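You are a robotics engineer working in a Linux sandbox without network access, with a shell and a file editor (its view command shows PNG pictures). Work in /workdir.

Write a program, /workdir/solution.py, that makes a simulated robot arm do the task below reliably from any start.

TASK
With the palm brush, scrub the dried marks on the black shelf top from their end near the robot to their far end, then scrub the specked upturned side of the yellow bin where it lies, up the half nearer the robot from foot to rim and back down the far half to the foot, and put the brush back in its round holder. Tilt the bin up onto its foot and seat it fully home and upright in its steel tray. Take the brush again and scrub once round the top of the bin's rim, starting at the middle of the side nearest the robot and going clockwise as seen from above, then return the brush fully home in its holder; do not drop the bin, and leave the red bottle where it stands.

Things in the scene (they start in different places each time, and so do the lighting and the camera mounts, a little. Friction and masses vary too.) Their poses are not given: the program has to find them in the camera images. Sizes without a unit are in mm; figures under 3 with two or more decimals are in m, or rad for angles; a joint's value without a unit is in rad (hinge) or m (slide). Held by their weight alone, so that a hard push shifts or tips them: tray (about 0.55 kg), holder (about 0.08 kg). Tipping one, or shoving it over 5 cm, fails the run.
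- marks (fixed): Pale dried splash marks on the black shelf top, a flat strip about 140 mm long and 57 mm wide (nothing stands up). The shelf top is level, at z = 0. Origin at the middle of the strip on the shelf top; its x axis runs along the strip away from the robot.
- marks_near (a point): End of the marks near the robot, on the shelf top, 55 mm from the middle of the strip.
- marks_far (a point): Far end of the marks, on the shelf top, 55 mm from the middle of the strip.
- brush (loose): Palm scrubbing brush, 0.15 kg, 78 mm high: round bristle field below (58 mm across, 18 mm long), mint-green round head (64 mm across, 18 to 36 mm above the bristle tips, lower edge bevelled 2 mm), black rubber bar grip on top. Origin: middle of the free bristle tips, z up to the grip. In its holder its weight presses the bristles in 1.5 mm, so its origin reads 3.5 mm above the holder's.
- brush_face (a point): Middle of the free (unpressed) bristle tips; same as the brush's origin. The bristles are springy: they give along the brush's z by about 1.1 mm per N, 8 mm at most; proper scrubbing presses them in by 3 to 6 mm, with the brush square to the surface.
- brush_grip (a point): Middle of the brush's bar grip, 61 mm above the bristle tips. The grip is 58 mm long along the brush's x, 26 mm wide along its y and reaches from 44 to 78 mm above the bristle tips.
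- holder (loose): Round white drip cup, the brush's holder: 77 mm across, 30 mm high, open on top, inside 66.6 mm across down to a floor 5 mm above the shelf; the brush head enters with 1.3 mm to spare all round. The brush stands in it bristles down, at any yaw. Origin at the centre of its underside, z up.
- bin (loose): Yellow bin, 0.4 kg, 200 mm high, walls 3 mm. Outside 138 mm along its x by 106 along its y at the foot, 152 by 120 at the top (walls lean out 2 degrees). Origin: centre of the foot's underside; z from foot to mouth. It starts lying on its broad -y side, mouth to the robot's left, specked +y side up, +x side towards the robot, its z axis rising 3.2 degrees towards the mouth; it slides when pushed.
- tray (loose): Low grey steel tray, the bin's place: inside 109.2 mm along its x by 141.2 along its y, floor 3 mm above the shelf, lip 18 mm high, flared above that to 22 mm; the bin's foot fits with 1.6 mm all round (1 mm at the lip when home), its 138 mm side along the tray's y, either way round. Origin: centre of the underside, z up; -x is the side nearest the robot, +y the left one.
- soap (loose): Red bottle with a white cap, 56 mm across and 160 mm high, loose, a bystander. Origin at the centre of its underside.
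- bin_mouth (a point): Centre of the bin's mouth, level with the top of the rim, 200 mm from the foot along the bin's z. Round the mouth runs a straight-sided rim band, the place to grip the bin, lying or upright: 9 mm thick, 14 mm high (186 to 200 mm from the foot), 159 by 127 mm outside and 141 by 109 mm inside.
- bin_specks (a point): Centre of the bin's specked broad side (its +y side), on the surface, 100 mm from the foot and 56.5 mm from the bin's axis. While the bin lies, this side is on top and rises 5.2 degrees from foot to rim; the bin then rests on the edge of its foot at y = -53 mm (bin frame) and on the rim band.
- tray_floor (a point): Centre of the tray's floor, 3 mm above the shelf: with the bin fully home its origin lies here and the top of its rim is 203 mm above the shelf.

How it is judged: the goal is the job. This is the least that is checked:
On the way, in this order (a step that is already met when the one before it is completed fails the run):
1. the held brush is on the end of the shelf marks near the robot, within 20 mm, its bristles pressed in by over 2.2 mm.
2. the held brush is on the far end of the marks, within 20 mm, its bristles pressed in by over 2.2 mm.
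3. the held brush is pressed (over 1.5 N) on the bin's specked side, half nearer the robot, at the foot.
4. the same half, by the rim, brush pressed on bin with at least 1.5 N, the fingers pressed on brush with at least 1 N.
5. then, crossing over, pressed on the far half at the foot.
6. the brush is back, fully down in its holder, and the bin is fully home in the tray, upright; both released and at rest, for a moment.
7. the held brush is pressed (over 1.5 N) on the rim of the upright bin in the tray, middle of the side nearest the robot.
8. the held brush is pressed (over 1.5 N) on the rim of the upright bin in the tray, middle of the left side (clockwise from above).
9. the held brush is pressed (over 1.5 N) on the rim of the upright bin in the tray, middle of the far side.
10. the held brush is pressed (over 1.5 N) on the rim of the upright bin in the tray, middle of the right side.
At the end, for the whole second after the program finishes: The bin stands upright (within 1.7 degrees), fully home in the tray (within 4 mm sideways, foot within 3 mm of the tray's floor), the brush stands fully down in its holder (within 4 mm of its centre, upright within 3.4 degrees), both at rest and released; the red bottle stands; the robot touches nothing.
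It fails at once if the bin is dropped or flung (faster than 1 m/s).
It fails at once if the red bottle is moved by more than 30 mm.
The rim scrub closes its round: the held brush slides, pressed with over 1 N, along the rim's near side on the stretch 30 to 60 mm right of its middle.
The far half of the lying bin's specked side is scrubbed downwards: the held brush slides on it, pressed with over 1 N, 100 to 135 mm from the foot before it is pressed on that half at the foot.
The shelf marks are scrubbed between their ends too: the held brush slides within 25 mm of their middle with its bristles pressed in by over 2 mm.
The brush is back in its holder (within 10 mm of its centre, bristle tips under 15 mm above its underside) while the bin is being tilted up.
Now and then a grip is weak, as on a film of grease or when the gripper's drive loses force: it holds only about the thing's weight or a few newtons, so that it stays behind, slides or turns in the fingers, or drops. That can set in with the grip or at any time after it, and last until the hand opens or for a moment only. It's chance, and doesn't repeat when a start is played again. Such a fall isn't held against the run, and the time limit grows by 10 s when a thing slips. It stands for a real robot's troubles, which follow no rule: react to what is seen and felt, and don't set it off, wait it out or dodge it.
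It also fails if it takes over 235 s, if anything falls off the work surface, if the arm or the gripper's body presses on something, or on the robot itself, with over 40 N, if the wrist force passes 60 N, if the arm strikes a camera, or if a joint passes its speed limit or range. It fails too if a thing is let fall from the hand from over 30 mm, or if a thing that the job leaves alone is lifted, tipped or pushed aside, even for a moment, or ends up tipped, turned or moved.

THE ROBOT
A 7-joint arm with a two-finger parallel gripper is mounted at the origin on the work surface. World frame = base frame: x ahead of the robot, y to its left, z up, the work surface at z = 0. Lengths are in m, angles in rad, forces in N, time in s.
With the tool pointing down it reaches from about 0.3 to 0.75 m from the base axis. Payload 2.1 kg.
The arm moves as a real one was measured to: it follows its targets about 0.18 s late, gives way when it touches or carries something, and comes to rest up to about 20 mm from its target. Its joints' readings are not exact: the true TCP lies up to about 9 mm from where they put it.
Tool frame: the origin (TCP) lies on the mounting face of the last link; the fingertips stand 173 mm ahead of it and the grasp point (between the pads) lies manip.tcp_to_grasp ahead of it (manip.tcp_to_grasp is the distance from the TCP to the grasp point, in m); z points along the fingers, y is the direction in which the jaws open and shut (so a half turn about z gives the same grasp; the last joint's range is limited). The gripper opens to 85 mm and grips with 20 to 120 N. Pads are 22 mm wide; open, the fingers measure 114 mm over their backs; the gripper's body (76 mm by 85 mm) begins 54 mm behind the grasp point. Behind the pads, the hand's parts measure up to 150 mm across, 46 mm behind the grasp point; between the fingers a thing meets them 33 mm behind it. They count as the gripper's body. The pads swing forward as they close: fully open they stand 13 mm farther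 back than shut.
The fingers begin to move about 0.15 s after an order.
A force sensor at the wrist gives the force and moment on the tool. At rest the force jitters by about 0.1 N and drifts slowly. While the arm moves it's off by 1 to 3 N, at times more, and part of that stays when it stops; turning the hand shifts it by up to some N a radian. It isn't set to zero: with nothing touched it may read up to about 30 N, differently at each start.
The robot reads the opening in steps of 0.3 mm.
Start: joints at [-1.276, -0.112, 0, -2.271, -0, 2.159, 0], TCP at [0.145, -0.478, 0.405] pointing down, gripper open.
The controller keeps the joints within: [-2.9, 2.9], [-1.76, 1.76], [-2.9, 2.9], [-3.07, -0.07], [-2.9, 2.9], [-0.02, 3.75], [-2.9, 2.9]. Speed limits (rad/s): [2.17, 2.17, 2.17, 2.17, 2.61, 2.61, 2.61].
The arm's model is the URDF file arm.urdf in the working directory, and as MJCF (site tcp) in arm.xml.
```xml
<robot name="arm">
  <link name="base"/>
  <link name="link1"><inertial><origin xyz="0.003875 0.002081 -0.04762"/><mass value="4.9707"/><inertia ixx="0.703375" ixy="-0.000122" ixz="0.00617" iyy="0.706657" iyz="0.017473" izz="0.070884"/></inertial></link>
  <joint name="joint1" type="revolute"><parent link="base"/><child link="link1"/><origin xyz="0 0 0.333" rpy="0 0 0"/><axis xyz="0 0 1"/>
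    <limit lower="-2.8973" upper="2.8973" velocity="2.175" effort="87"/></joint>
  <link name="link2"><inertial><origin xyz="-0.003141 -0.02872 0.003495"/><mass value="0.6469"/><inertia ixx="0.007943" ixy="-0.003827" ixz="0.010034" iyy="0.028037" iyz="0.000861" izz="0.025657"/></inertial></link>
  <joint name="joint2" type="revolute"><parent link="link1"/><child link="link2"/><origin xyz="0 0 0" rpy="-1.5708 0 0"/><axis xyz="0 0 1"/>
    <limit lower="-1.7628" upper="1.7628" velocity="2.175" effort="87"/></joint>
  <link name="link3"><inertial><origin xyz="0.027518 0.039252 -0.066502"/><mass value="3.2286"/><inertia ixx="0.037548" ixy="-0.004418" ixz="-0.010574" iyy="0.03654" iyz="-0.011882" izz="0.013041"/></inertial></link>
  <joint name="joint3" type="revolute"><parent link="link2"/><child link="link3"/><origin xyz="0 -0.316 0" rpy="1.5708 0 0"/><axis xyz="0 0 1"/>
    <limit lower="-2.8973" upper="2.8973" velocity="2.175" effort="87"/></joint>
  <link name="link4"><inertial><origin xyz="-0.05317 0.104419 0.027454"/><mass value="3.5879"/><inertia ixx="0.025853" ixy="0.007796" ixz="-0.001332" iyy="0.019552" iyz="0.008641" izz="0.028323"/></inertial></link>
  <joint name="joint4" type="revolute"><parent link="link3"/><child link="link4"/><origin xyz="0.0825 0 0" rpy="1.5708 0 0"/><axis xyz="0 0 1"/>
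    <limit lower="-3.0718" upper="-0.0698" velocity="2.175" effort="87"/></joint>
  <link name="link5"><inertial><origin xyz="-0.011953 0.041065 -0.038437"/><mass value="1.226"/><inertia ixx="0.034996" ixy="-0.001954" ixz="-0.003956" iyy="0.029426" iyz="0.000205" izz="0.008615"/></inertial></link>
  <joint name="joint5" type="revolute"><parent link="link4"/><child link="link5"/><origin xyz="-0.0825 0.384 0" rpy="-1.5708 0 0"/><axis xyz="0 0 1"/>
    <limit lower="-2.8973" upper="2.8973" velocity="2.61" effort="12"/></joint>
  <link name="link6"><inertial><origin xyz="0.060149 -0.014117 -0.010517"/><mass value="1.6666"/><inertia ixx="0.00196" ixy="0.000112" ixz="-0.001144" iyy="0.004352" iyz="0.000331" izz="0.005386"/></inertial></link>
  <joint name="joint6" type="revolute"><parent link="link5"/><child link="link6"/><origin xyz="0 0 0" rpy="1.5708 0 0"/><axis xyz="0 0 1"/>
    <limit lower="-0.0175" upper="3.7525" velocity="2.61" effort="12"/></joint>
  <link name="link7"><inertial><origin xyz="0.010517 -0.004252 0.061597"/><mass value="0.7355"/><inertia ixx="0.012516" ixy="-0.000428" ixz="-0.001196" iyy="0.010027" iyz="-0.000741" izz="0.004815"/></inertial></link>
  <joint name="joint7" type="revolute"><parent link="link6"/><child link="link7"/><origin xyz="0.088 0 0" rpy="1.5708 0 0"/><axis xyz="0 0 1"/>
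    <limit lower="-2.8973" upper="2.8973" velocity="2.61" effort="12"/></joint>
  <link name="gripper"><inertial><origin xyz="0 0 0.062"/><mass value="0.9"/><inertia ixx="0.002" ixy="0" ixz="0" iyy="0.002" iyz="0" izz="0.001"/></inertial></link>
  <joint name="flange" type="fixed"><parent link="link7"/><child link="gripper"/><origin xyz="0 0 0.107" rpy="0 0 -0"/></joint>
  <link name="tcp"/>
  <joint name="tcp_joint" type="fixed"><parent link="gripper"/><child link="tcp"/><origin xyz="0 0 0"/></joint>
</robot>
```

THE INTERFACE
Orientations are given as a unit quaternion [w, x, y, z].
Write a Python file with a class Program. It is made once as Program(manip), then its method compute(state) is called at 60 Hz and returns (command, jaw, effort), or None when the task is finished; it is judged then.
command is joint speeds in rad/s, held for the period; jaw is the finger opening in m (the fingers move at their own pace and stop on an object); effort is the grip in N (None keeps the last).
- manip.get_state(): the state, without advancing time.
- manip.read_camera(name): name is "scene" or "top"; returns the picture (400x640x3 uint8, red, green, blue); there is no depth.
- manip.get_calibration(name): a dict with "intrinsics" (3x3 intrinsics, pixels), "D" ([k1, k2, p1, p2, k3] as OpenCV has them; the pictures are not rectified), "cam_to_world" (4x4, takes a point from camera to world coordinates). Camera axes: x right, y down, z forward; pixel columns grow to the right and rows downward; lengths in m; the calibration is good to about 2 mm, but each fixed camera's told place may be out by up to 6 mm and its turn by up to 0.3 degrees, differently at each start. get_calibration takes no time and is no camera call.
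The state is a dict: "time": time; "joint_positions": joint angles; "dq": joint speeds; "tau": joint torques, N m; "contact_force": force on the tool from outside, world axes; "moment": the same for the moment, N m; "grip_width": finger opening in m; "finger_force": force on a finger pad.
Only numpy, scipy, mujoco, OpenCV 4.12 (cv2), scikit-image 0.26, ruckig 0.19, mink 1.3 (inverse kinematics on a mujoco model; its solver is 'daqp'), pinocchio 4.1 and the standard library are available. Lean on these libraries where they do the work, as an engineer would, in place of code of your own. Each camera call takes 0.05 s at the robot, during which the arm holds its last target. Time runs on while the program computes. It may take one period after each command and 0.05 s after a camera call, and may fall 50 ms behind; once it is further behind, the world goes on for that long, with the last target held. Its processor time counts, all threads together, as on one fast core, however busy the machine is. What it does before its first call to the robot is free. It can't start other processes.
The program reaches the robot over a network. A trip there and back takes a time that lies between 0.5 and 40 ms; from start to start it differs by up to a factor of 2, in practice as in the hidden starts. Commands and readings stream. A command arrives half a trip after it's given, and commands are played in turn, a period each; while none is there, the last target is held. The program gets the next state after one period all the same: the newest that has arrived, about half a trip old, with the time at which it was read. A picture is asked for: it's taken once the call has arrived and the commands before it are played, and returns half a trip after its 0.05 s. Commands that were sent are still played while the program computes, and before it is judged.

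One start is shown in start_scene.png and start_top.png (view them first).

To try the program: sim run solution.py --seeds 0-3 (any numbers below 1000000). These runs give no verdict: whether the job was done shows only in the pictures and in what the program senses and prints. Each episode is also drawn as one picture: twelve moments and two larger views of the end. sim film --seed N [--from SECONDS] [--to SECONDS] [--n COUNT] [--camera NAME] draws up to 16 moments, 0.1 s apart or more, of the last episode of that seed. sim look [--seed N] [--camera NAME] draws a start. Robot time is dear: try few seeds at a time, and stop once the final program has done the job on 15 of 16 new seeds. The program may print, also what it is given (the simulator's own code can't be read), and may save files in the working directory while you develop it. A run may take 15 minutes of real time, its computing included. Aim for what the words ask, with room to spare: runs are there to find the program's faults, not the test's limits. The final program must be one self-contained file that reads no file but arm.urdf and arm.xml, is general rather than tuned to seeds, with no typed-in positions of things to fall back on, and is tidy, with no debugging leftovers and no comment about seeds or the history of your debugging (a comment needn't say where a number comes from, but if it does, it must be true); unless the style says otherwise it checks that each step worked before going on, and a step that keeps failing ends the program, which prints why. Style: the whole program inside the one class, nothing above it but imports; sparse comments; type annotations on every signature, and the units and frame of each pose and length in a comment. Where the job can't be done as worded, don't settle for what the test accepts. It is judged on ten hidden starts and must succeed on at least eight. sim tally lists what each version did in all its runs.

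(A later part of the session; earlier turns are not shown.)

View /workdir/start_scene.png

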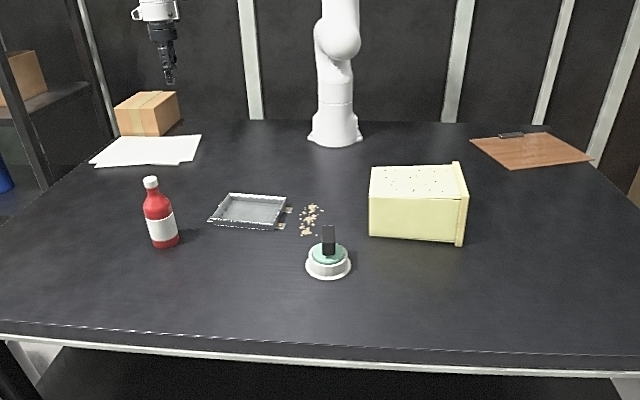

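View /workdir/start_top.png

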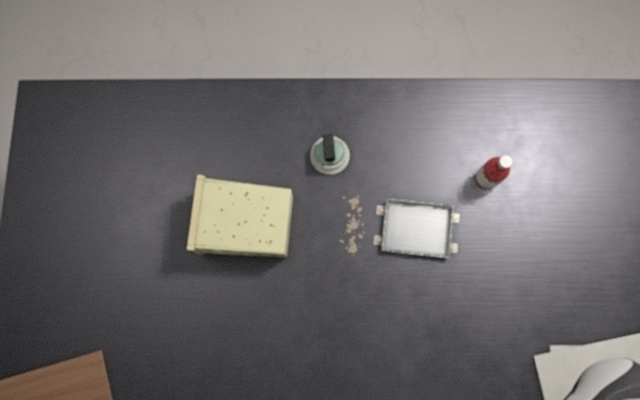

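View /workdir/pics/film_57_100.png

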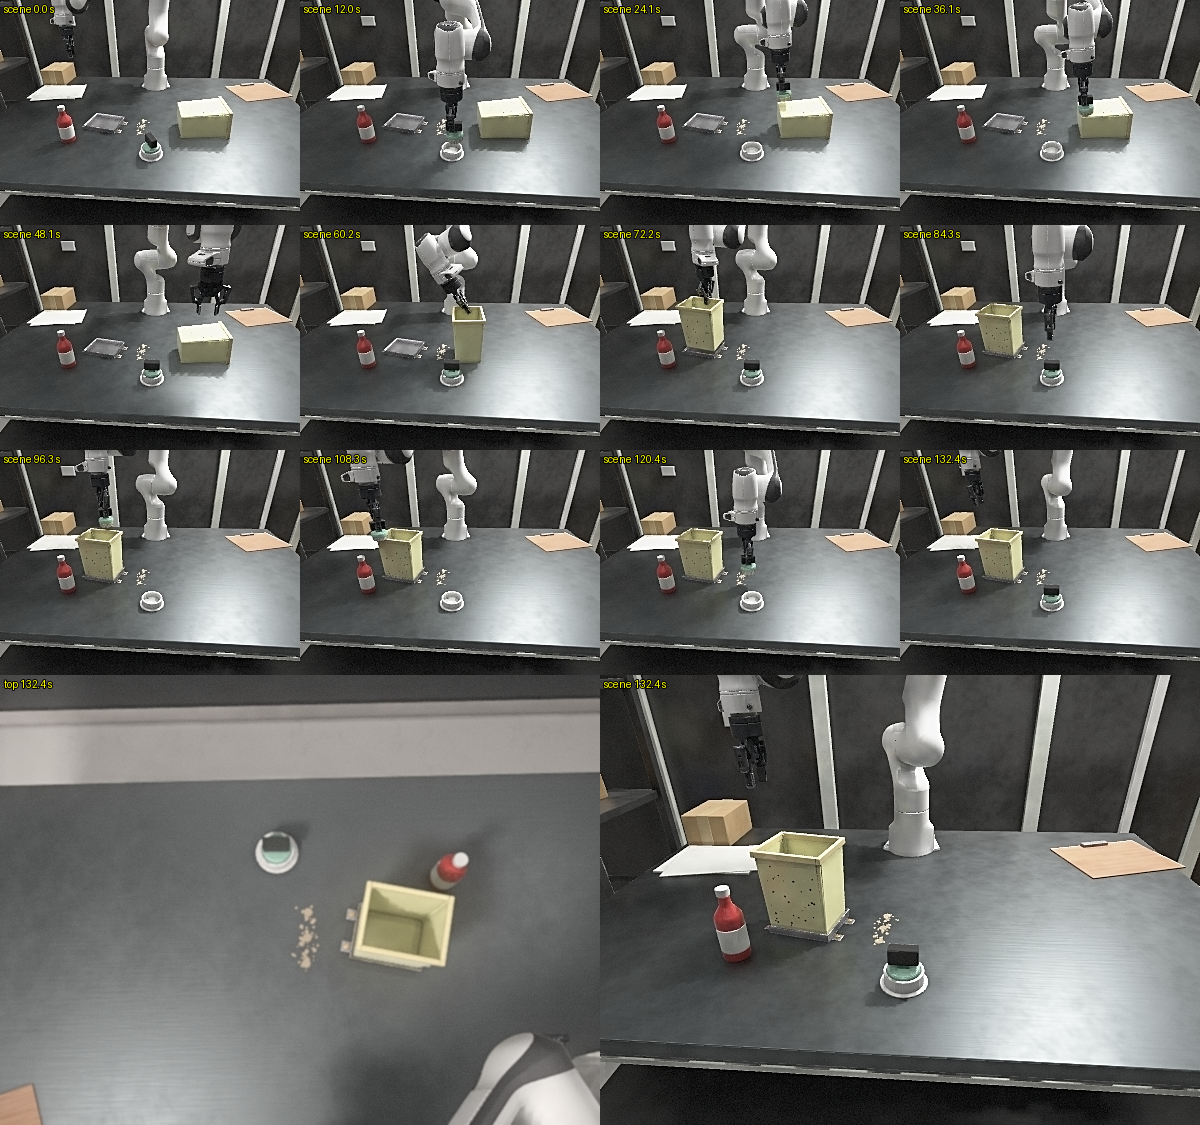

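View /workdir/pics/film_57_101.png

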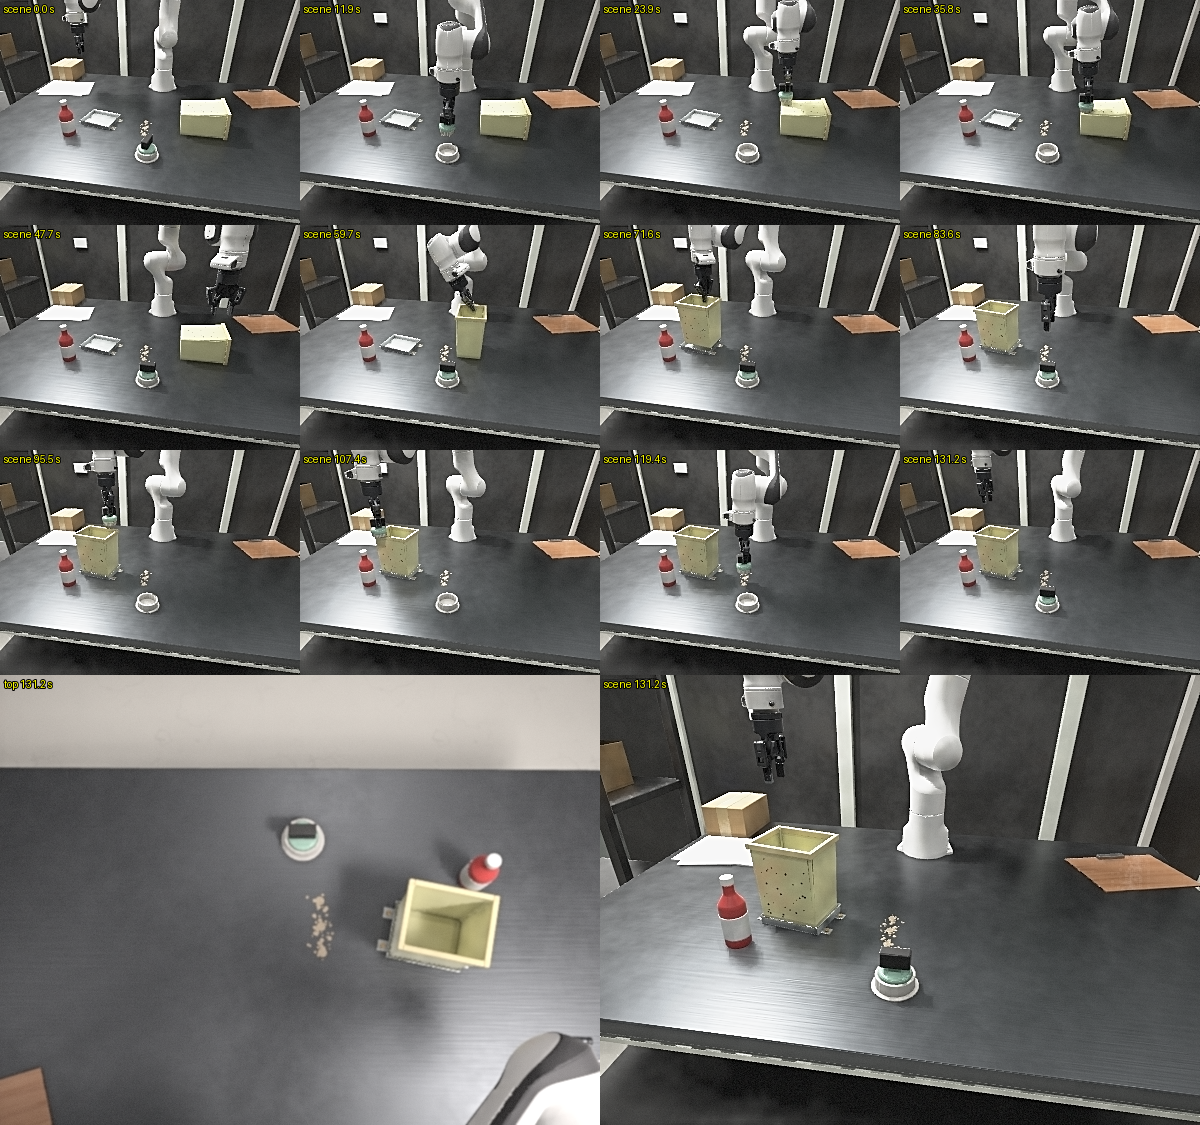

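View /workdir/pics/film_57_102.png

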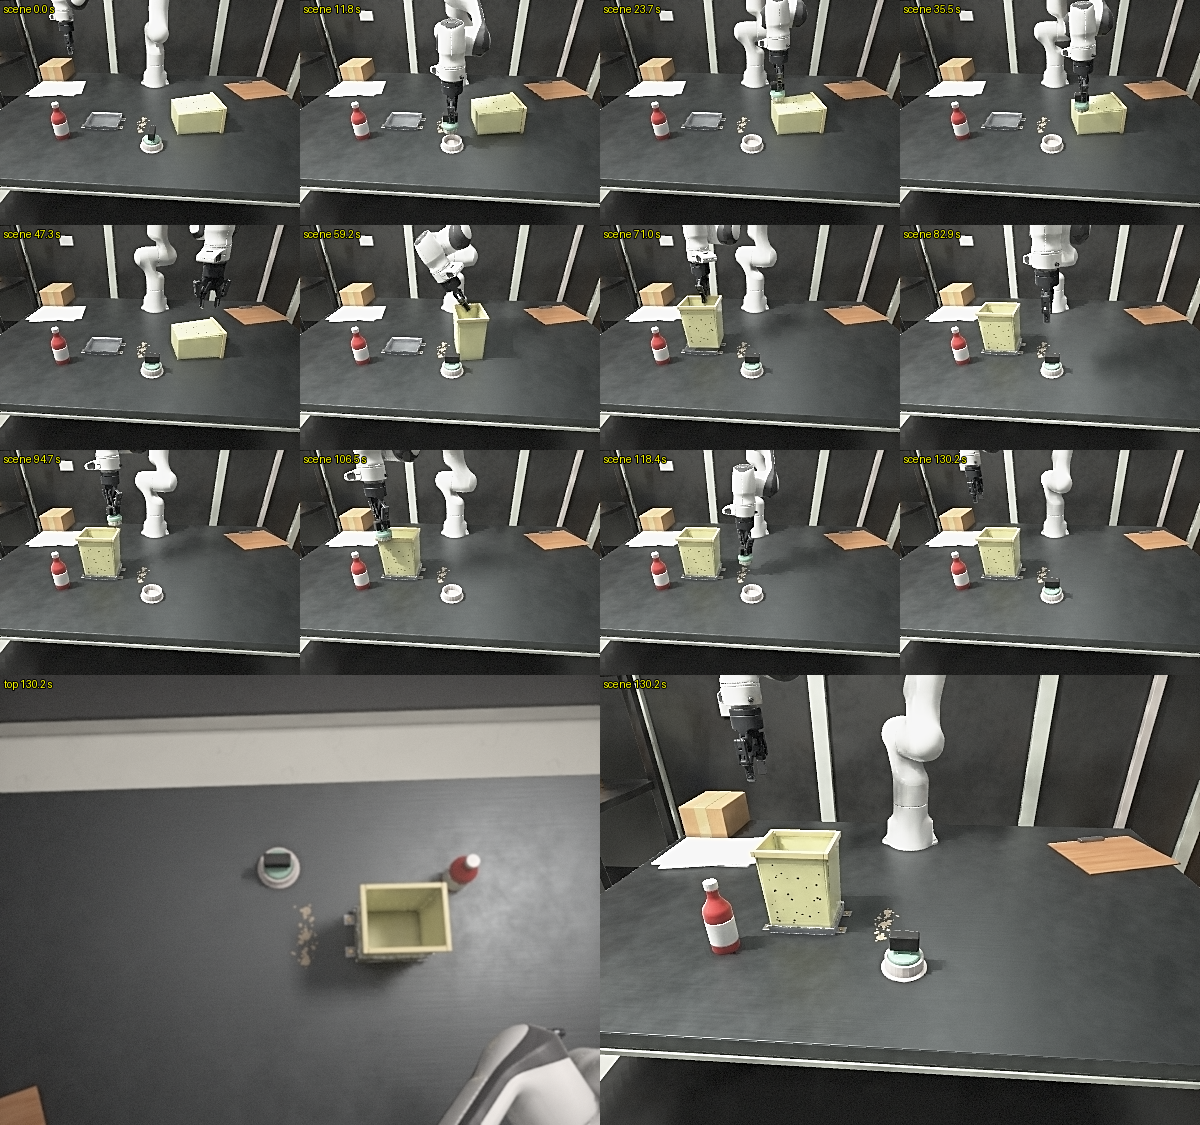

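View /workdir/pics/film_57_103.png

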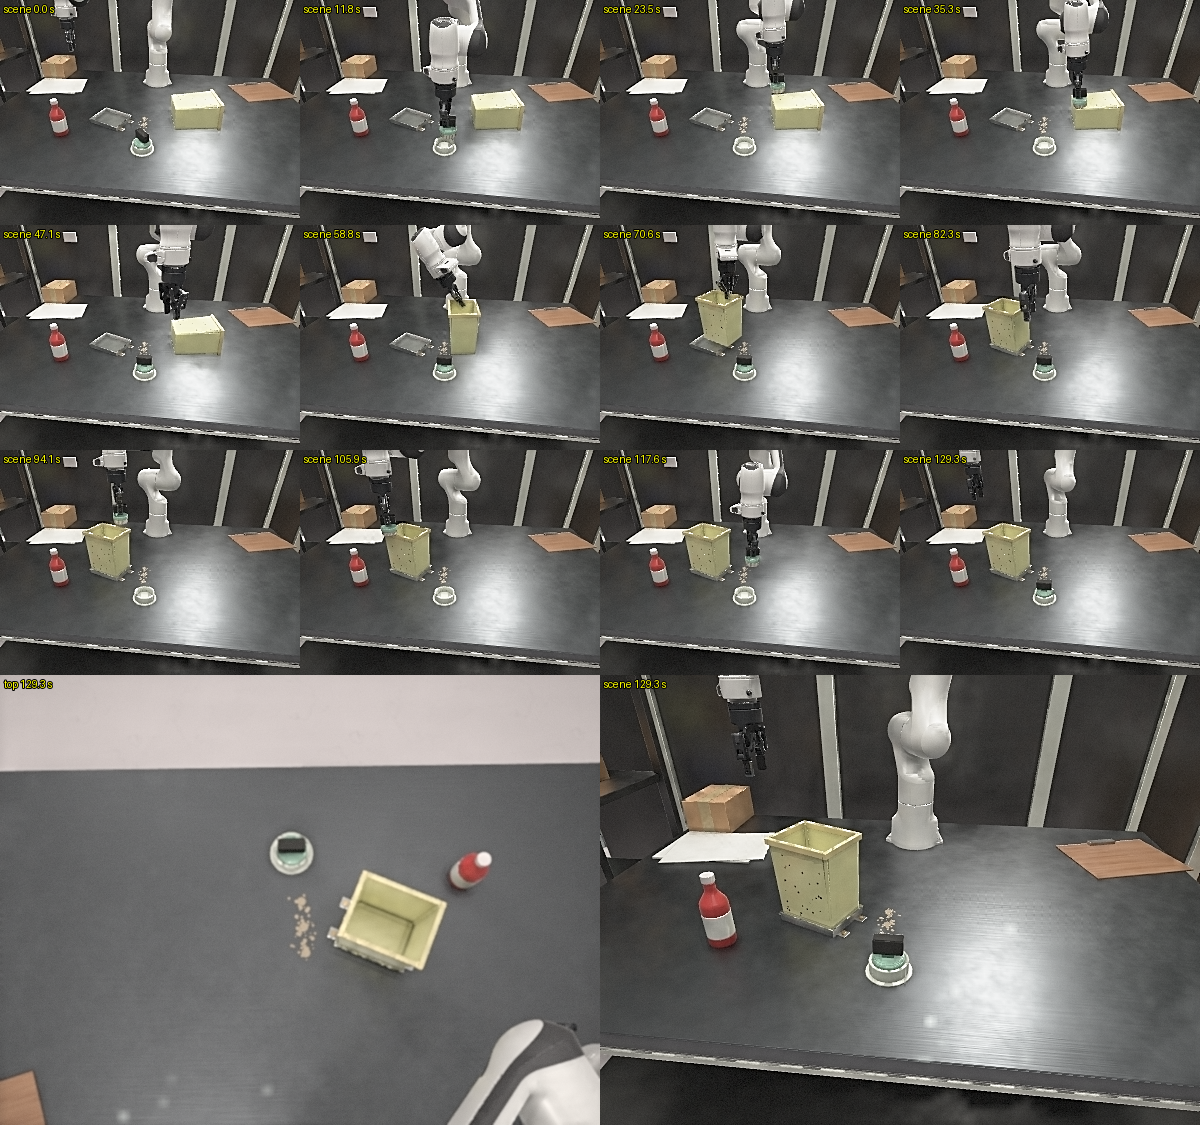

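```bash
cd /workdir && sim run solution.py --seeds 104-107
```

```text
seed 104: ran (134.45 s, 1.03 s of it while the program computed)
  peaks (forces smoothed over 0.04 s; joint_speed as a share of its limit): {'wrist_N': 9.02, 'joint_speed': 0.59}
  printed:
    7.0 s, weak grip on the brush: gripping again
    Done: the bin is home in its tray and the brush is in its holder.
seed 105: ran (131.48 s, 1.23 s of it while the program computed)
  peaks (forces smoothed over 0.04 s; joint_speed as a share of its limit): {'wrist_N': 8.69, 'joint_speed': 0.58}
  printed:
    Done: the bin is home in its tray and the brush is in its holder.
seed 106: ran (141.96 s, 1.71 s of it while the program computed)
  peaks (forces smoothed over 0.04 s; joint_speed as a share of its limit): {'wrist_N': 9.75, 'joint_speed': 0.6}
  printed:
    7.4 s, scrub_marks: the grip on the brush went weak
    Done: the bin is home in its tray and the brush is in its holder.
seed 107: ran (150.14 s, 1.67 s of it while the program computed)
  peaks (forces smoothed over 0.04 s; joint_speed as a share of its limit): {'wrist_N': 8.89, 'joint_speed': 0.59}
  printed:
    90.4 s, scrub_rim: the grip on the brush went weak
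    Done: the bin is home in its tray and the brush is in its holder.
seed 104 drawn, picture: /workdir/pics/film_61_104.png
seed 105 drawn, picture: /workdir/pics/film_61_105.png
seed 106 drawn, picture: /workdir/pics/film_61_106.png
seed 107 drawn, picture: /workdir/pics/film_61_107.png
4 run
```

```bash
cd /workdir && cat > dev/sheet.py <<'P'
import sys,cv2,glob,numpy as np,os
rows=[]
for s in sys.argv[1:]:
    f=max(glob.glob('/workdir/pics/film_*_%s.png'%s),key=os.path.getmtime); im=cv2.imread(f)
    top=cv2.resize(im[:675],(800,450),interpolation=cv2.INTER_AREA)
    end=np.hstack([im[675:1125,220:540],im[675:1125,680:980]])
    r=np.hstack([top,end]); cv2.putText(r,s,(810,440),0,1,(0,255,255),2); rows.append(r)
cv2.imwrite('/tmp/sheet.png',np.vstack(rows))
P
python3 dev/sheet.py 104 105 106 107
```

View /tmp/sheet.png

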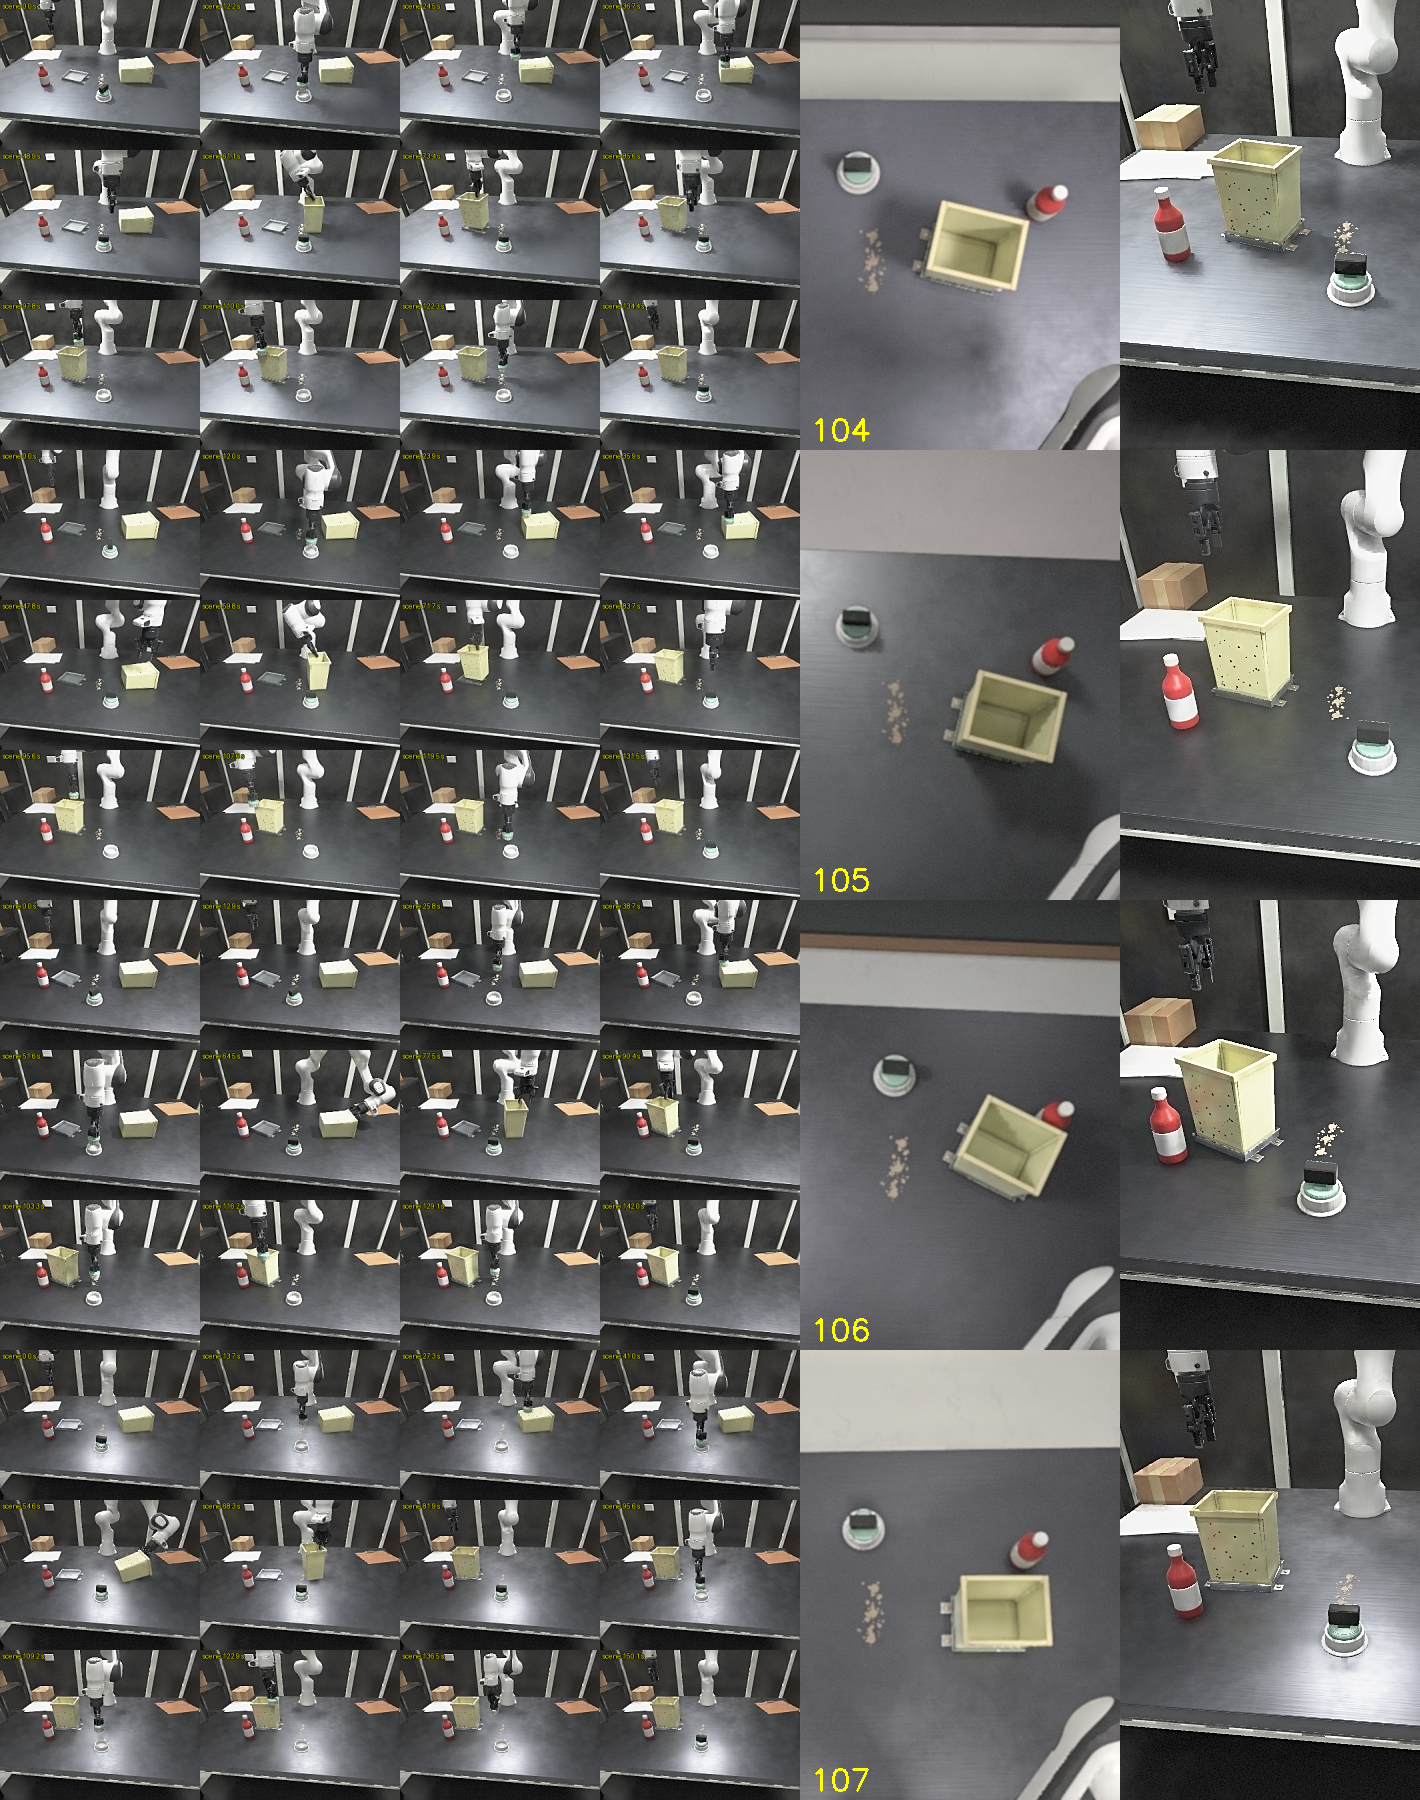

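```bash
cd /workdir && sim film --seed 105 --from 13 --to 37 --n 16 --camera scene; sim film --seed 105 --from 97 --to 116 --n 16 --camera scene; sim run solution.py --seeds 108-111
```

```text
picture: /workdir/pics/part_6_105.png
picture: /workdir/pics/part_7_105.png
seed 108: ran (2.12 s, 0.43 s of it while the program computed)
  peaks (forces smoothed over 0.04 s; joint_speed as a share of its limit): {'wrist_N': 0.08, 'joint_speed': 0.0}
  printed:
    Stopped: the bin, the holder or the tray does not look as described
seed 109: ran (130.92 s, 1.27 s of it while the program computed)
  peaks (forces smoothed over 0.04 s; joint_speed as a share of its limit): {'wrist_N': 8.45, 'joint_speed': 0.58}
  printed:
    Done: the bin is home in its tray and the brush is in its holder.
seed 110: ran (150.04 s, 1.62 s of it while the program computed)
  peaks (forces smoothed over 0.04 s; joint_speed as a share of its limit): {'wrist_N': 9.82, 'joint_speed': 0.58}
  printed:
    11.7 s, scrub_marks: the brush has slipped in the fingers
    Done: the bin is home in its tray and the brush is in its holder.
seed 111: ran (128.04 s, 1.22 s of it while the program computed)
  peaks (forces smoothed over 0.04 s; joint_speed as a share of its limit): {'wrist_N': 8.42, 'joint_speed': 0.58}
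  printed:
    Done: the bin is home in its tray and the brush is in its holder.
seed 109 drawn, picture: /workdir/pics/film_65_109.png
seed 110 drawn, picture: /workdir/pics/film_65_110.png
seed 111 drawn, picture: /workdir/pics/film_65_111.png
4 run
```

View /workdir/pics/part_6_105.png

View /workdir/pics/part_7_105.png

```bash
cd /workdir && sim film --seed 110 --from 5 --to 20 --n 16 --camera scene; ls dev data | head -120; cat dev/t5.py; cat dev/fits.py; cat dev/grab*.py 2>/dev/null
```

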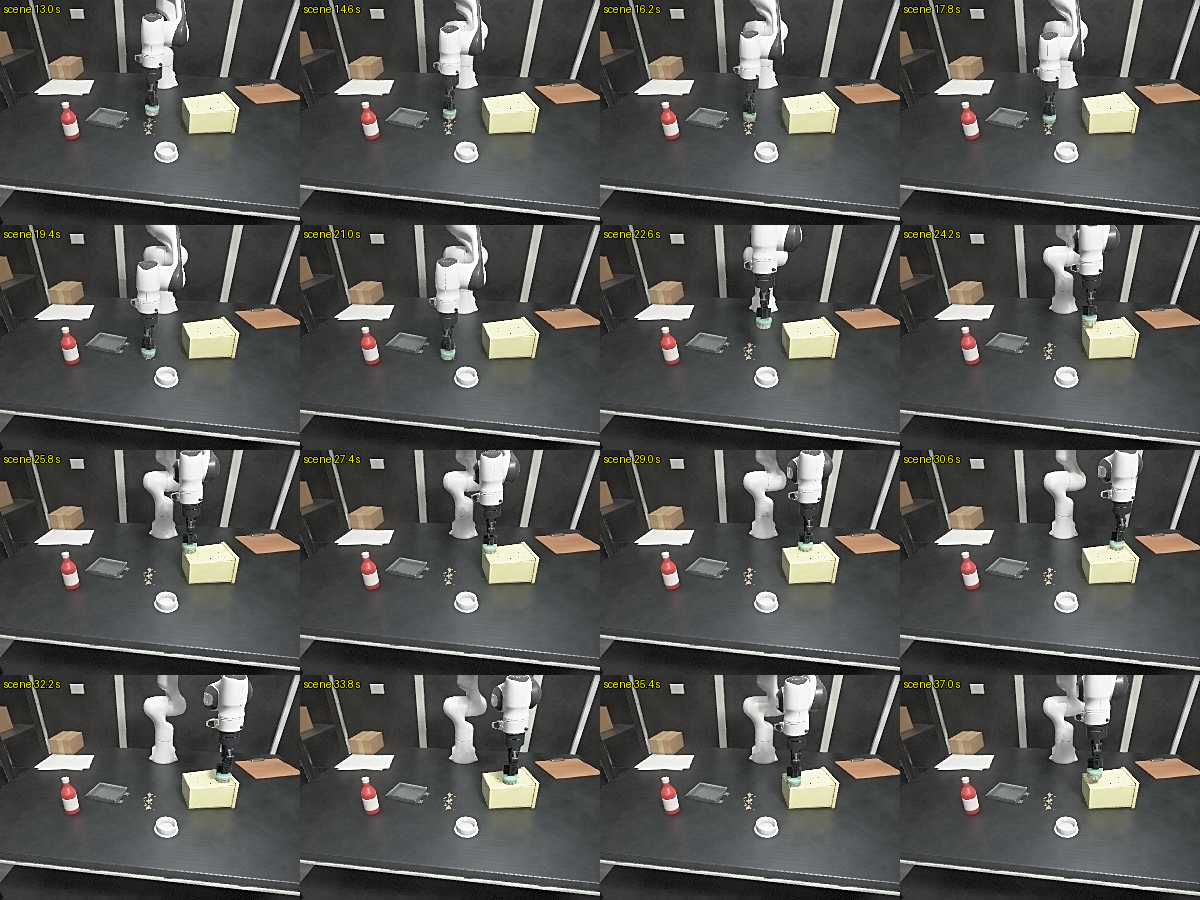

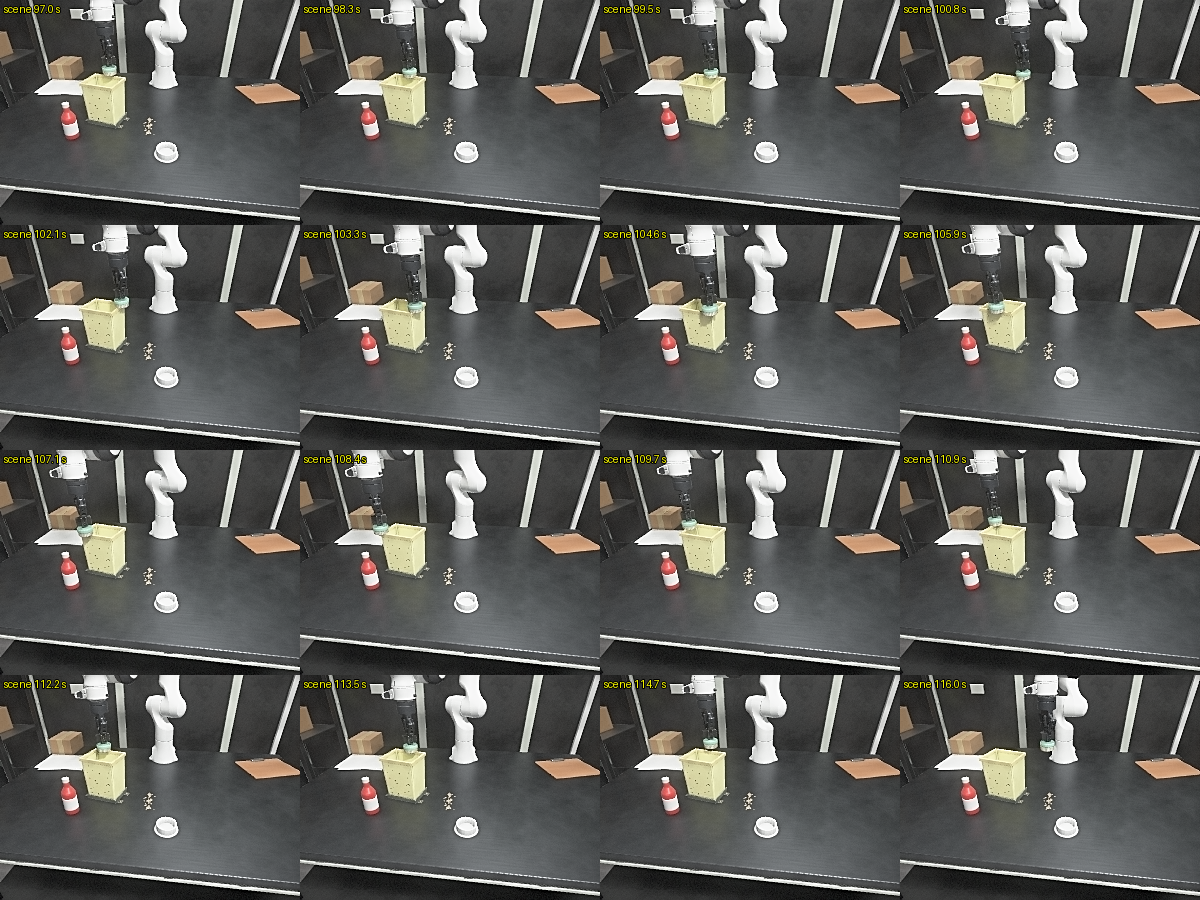

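```text
picture: /workdir/pics/part_8_110.png
data:
dyn.pkl
run0.pkl
run1.pkl
run10.pkl
run11.pkl
run12.pkl
run13.pkl
run14.pkl
run15.pkl
run2.pkl
run3.pkl
run4.pkl
run5.pkl
run6.pkl
run7.pkl
run8.pkl
run9.pkl
s0.pkl
s1.pkl
s10.pkl
s11.pkl
s12.pkl
s13.pkl
s14.pkl
s15.pkl
s16.pkl
s17.pkl
s18.pkl
s19.pkl
s2.pkl
s20.pkl
s21.pkl
s22.pkl
s23.pkl
s3.pkl
s4.pkl
s5.pkl
s6.pkl
s7.pkl
s8.pkl
s9.pkl

dev:
clean.py
dry.py
dyn.py
fits.py
go.sh
grab.py
inj.sh
inj.txt
inj_10.py
inj_11.py
inj_12.py
inj_13.py
inj_14.py
inj_15.py
inj_5.py
inj_6.py
inj_7.py
inj_8.py
inj_9.py
kin.py
logged.py
noted.py
per.py
rep.py
sheet.py
sigs.py
t1.py
t2.py
t3.py
t4.py
t5.py
t6.py
t7.py
t8.py
util.py
v1.py
wrap.txt
import sys; sys.path.insert(0,'..')
from util import *
import itertools,os,time
os.chdir('..')
ns={};exec(open('solution.py').read()+open('dev/wrap.txt').read(),ns)
class M:
    tcp_to_grasp=.1547
    def __init__(s,i): s.d=load(i);s.k=itertools.count()
    def get_calibration(s,c): return s.d[c+'_cal']
    def get_state(s): return s.d['state']
    def read_camera(s,c): return s.d[c][next(s.k)%3]
if __name__=='__main__':
  tl=[]
  for i in range(24):
    m=M(i);p=ns['Program'](m);t=time.process_time();p.survey();print(i,'%.1f'%(time.process_time()-t),*p.N)
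    im=cv2.resize(m.d['top'][0][...,::-1],None,fx=3,fy=3,interpolation=cv2.INTER_CUBIC)
    for P in (p.apply(p.marks,[[-.055,0,0],[0,0,0],[.055,0,0]]),p.apply(p.brush,p.brush_parts[1][0][1::2]),p.bottle[None]*[1,1,0]+[0,0,.16]):
        for u in p.project('top',P): cv2.circle(im,tuple(np.round((u*3+1)*8).astype(int)),16,(0,0,255),-1,cv2.LINE_AA,3)
    u=(p.project('top',p.marks[:3,3])[0]*3).astype(int);tl.append(im[u[1]-350:u[1]+110,u[0]-110:u[0]+110])
  cv2.imwrite('/tmp/a.png',np.vstack([np.hstack(tl[i:i+8]) for i in (0,8,16)]))
import sys
from util import *
R=pickle.load(open('../data/run%s.pkl'%sys.argv[1],'rb'));a,b=(float(sys.argv[2]),float(sys.argv[3])) if len(sys.argv)>2 else (1,999)
tl=[]
for t,cams,th,sh in R['F']:
    if not a<=t<=b or not th: continue
    parts,T=th[0]
    if len(parts[0][0])==80 and abs(parts[0][0][:,0].max()-.0465)<1e-4: continue
    for c in cams:
        im=[i for tt,cc,i in R['I'] if cc==c and tt<=t][-1][...,::-1];cal=dict(R['cal'][c],cam_to_world=R['eyes'][c])
        U=[proj(cal,v@T[:3,:3].T+T[:3,3]) for v,_ in parts];al=np.vstack(U);ce=(al.max(0)+al.min(0))/2;s=360/(np.ptp(al,axis=0).max()*1.15+25)
        A=np.array([[s,0,180-s*ce[0]],[0,s,180-s*ce[1]]]);o=cv2.warpAffine(im,A,(360,360),flags=cv2.INTER_CUBIC)
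        for u in U: cv2.polylines(o,[cv2.convexHull(((u*s+A[:,2])*8).astype(np.int32))],True,(0,0,255),1,cv2.LINE_AA,3)
        cv2.putText(o,'%.1f %s'%(t,np.round(sh,2)),(4,14),0,.5,(0,255,255));tl.append(o)
tl=tl[:20]
while len(tl)%5: tl.append(tl[0]*0)
cv2.imwrite('/tmp/f.png',np.vstack([np.hstack(tl[i:i+5]) for i in range(0,len(tl),5)]))
import numpy as np, pickle, time, os
class Program:
    def __init__(s, manip):
        d={}
        for n in ('scene','top'):
            d[n]=[manip.read_camera(n) for _ in range(3)]; d[n+'_cal']=manip.get_calibration(n)
        d['state']=manip.get_state()
        f='data/g_%d.pkl'%(time.time()*1e6)
        print(f)
        pickle.dump(d,open(f,'wb'))
    def compute(s,state): return None
```

View /workdir/pics/part_8_110.png

```bash
cd /workdir && cat > dev/grab.sh <<'E'
#!/bin/bash
cd /workdir; sim run dev/grab.py --seeds $1 > /tmp/g.txt
python3 - <<'P'
import re,os
t=open('/tmp/g.txt').read()
for b in re.split(r'(?m)^(?=seed \d+:)',t):
    m=re.search(r'seed (\d+):.*?(data/g_\S+)',b,re.S)
    if m: os.rename(m[2],'data/s%s.pkl'%m[1]); print(m[1],end=' ')
P
E
chmod +x dev/grab.sh; dev/grab.sh 108-110; time dev/grab.sh 24-63; cat dev/util.py; sed -i "s#open('solution.py')#open('dev/noted.py')#" dev/t5.py; grep -n "solution" dev/t6.py dev/t7.py dev/t8.py dev/dry.py
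```

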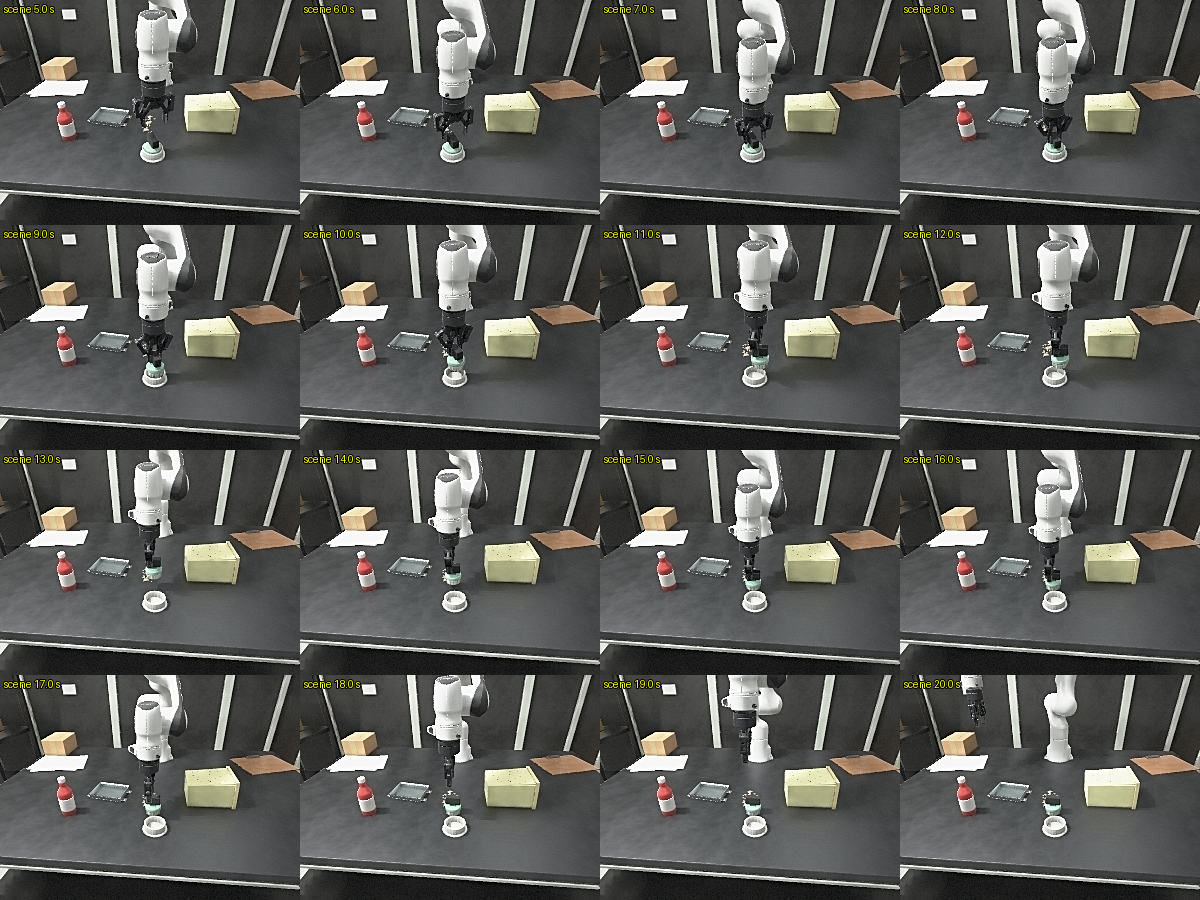

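```text
108 109 110 24 25 26 27 28 29 30 31 32 33 34 35 36 37 38 39 40 41 42 43 44 45 46 47 48 49 50 51 52 53 54 55 56 57 58 59 60 61 62 63 import pickle,cv2,numpy as np
def load(i): return pickle.load(open('/workdir/data/s%d.pkl'%i,'rb'))
def proj(cal,P):
    T=cal['cam_to_world']; p=(P-T[:3,3])@T[:3,:3]; u=p[...,:2]/p[...,2:]
    u=u*(1+cal['D'][0]*(u**2).sum(-1,keepdims=True)); K=cal['intrinsics']
    return u*K[0,0]+K[:2,2]
def ortho(d,cam,x0,x1,y0,y1,z,res):
    X,Y=np.meshgrid(np.arange(x1,x0,-res),np.arange(y1,y0,-res),indexing='ij')
    uv=proj(d[cam+'_cal'],np.stack([X,Y,X*0+z],-1)).astype(np.float32)
    return cv2.remap(np.mean(d[cam],0).astype(np.uint8),uv[...,0],uv[...,1],cv2.INTER_CUBIC)[...,::-1]
def plot(t,panels,fn='/tmp/p.png',W=1600,H=190,marks=()):
    cols=[(0,0,220),(0,150,0),(220,0,0),(0,0,0),(200,0,200),(0,160,200),(160,160,0)]
    out=[]
    for name,Y in panels:
        Y=np.asarray(Y,float).reshape(len(t),-1); im=np.full((H,W,3),255,np.uint8)
        lo,hi=np.nanmin(Y),np.nanmax(Y); hi+=1e-9
        X=lambda t_:(60+(np.asarray(t_)-t[0])/(t[-1]-t[0])*(W-70))
        for v in np.linspace(lo,hi,5):
            y=int(H-15-(v-lo)/(hi-lo)*(H-30)); cv2.line(im,(60,y),(W,y),(225,)*3); cv2.putText(im,'%.3g'%v,(0,y+4),0,.4,(0,0,0))
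        st=max(1,int((t[-1]-t[0])/25))
        for v in np.arange(np.ceil(t[0]),t[-1],st):
            x=int(X(v)); cv2.line(im,(x,0),(x,H),(225,)*3); cv2.putText(im,'%d'%v,(x,H-2),0,.4,(0,0,0))
        for k in range(Y.shape[1]):
            cv2.polylines(im,[np.c_[X(t),H-15-(np.nan_to_num(Y[:,k])-lo)/(hi-lo)*(H-30)].astype(np.int32)],False,cols[k%7],1,cv2.LINE_AA)
        cv2.putText(im,name,(70,14),0,.5,(0,0,0)); out.append(im)
    cv2.imwrite(fn,np.vstack(out))

real	1m22.784s
user	0m0.070s
sys	0m0.036s
```

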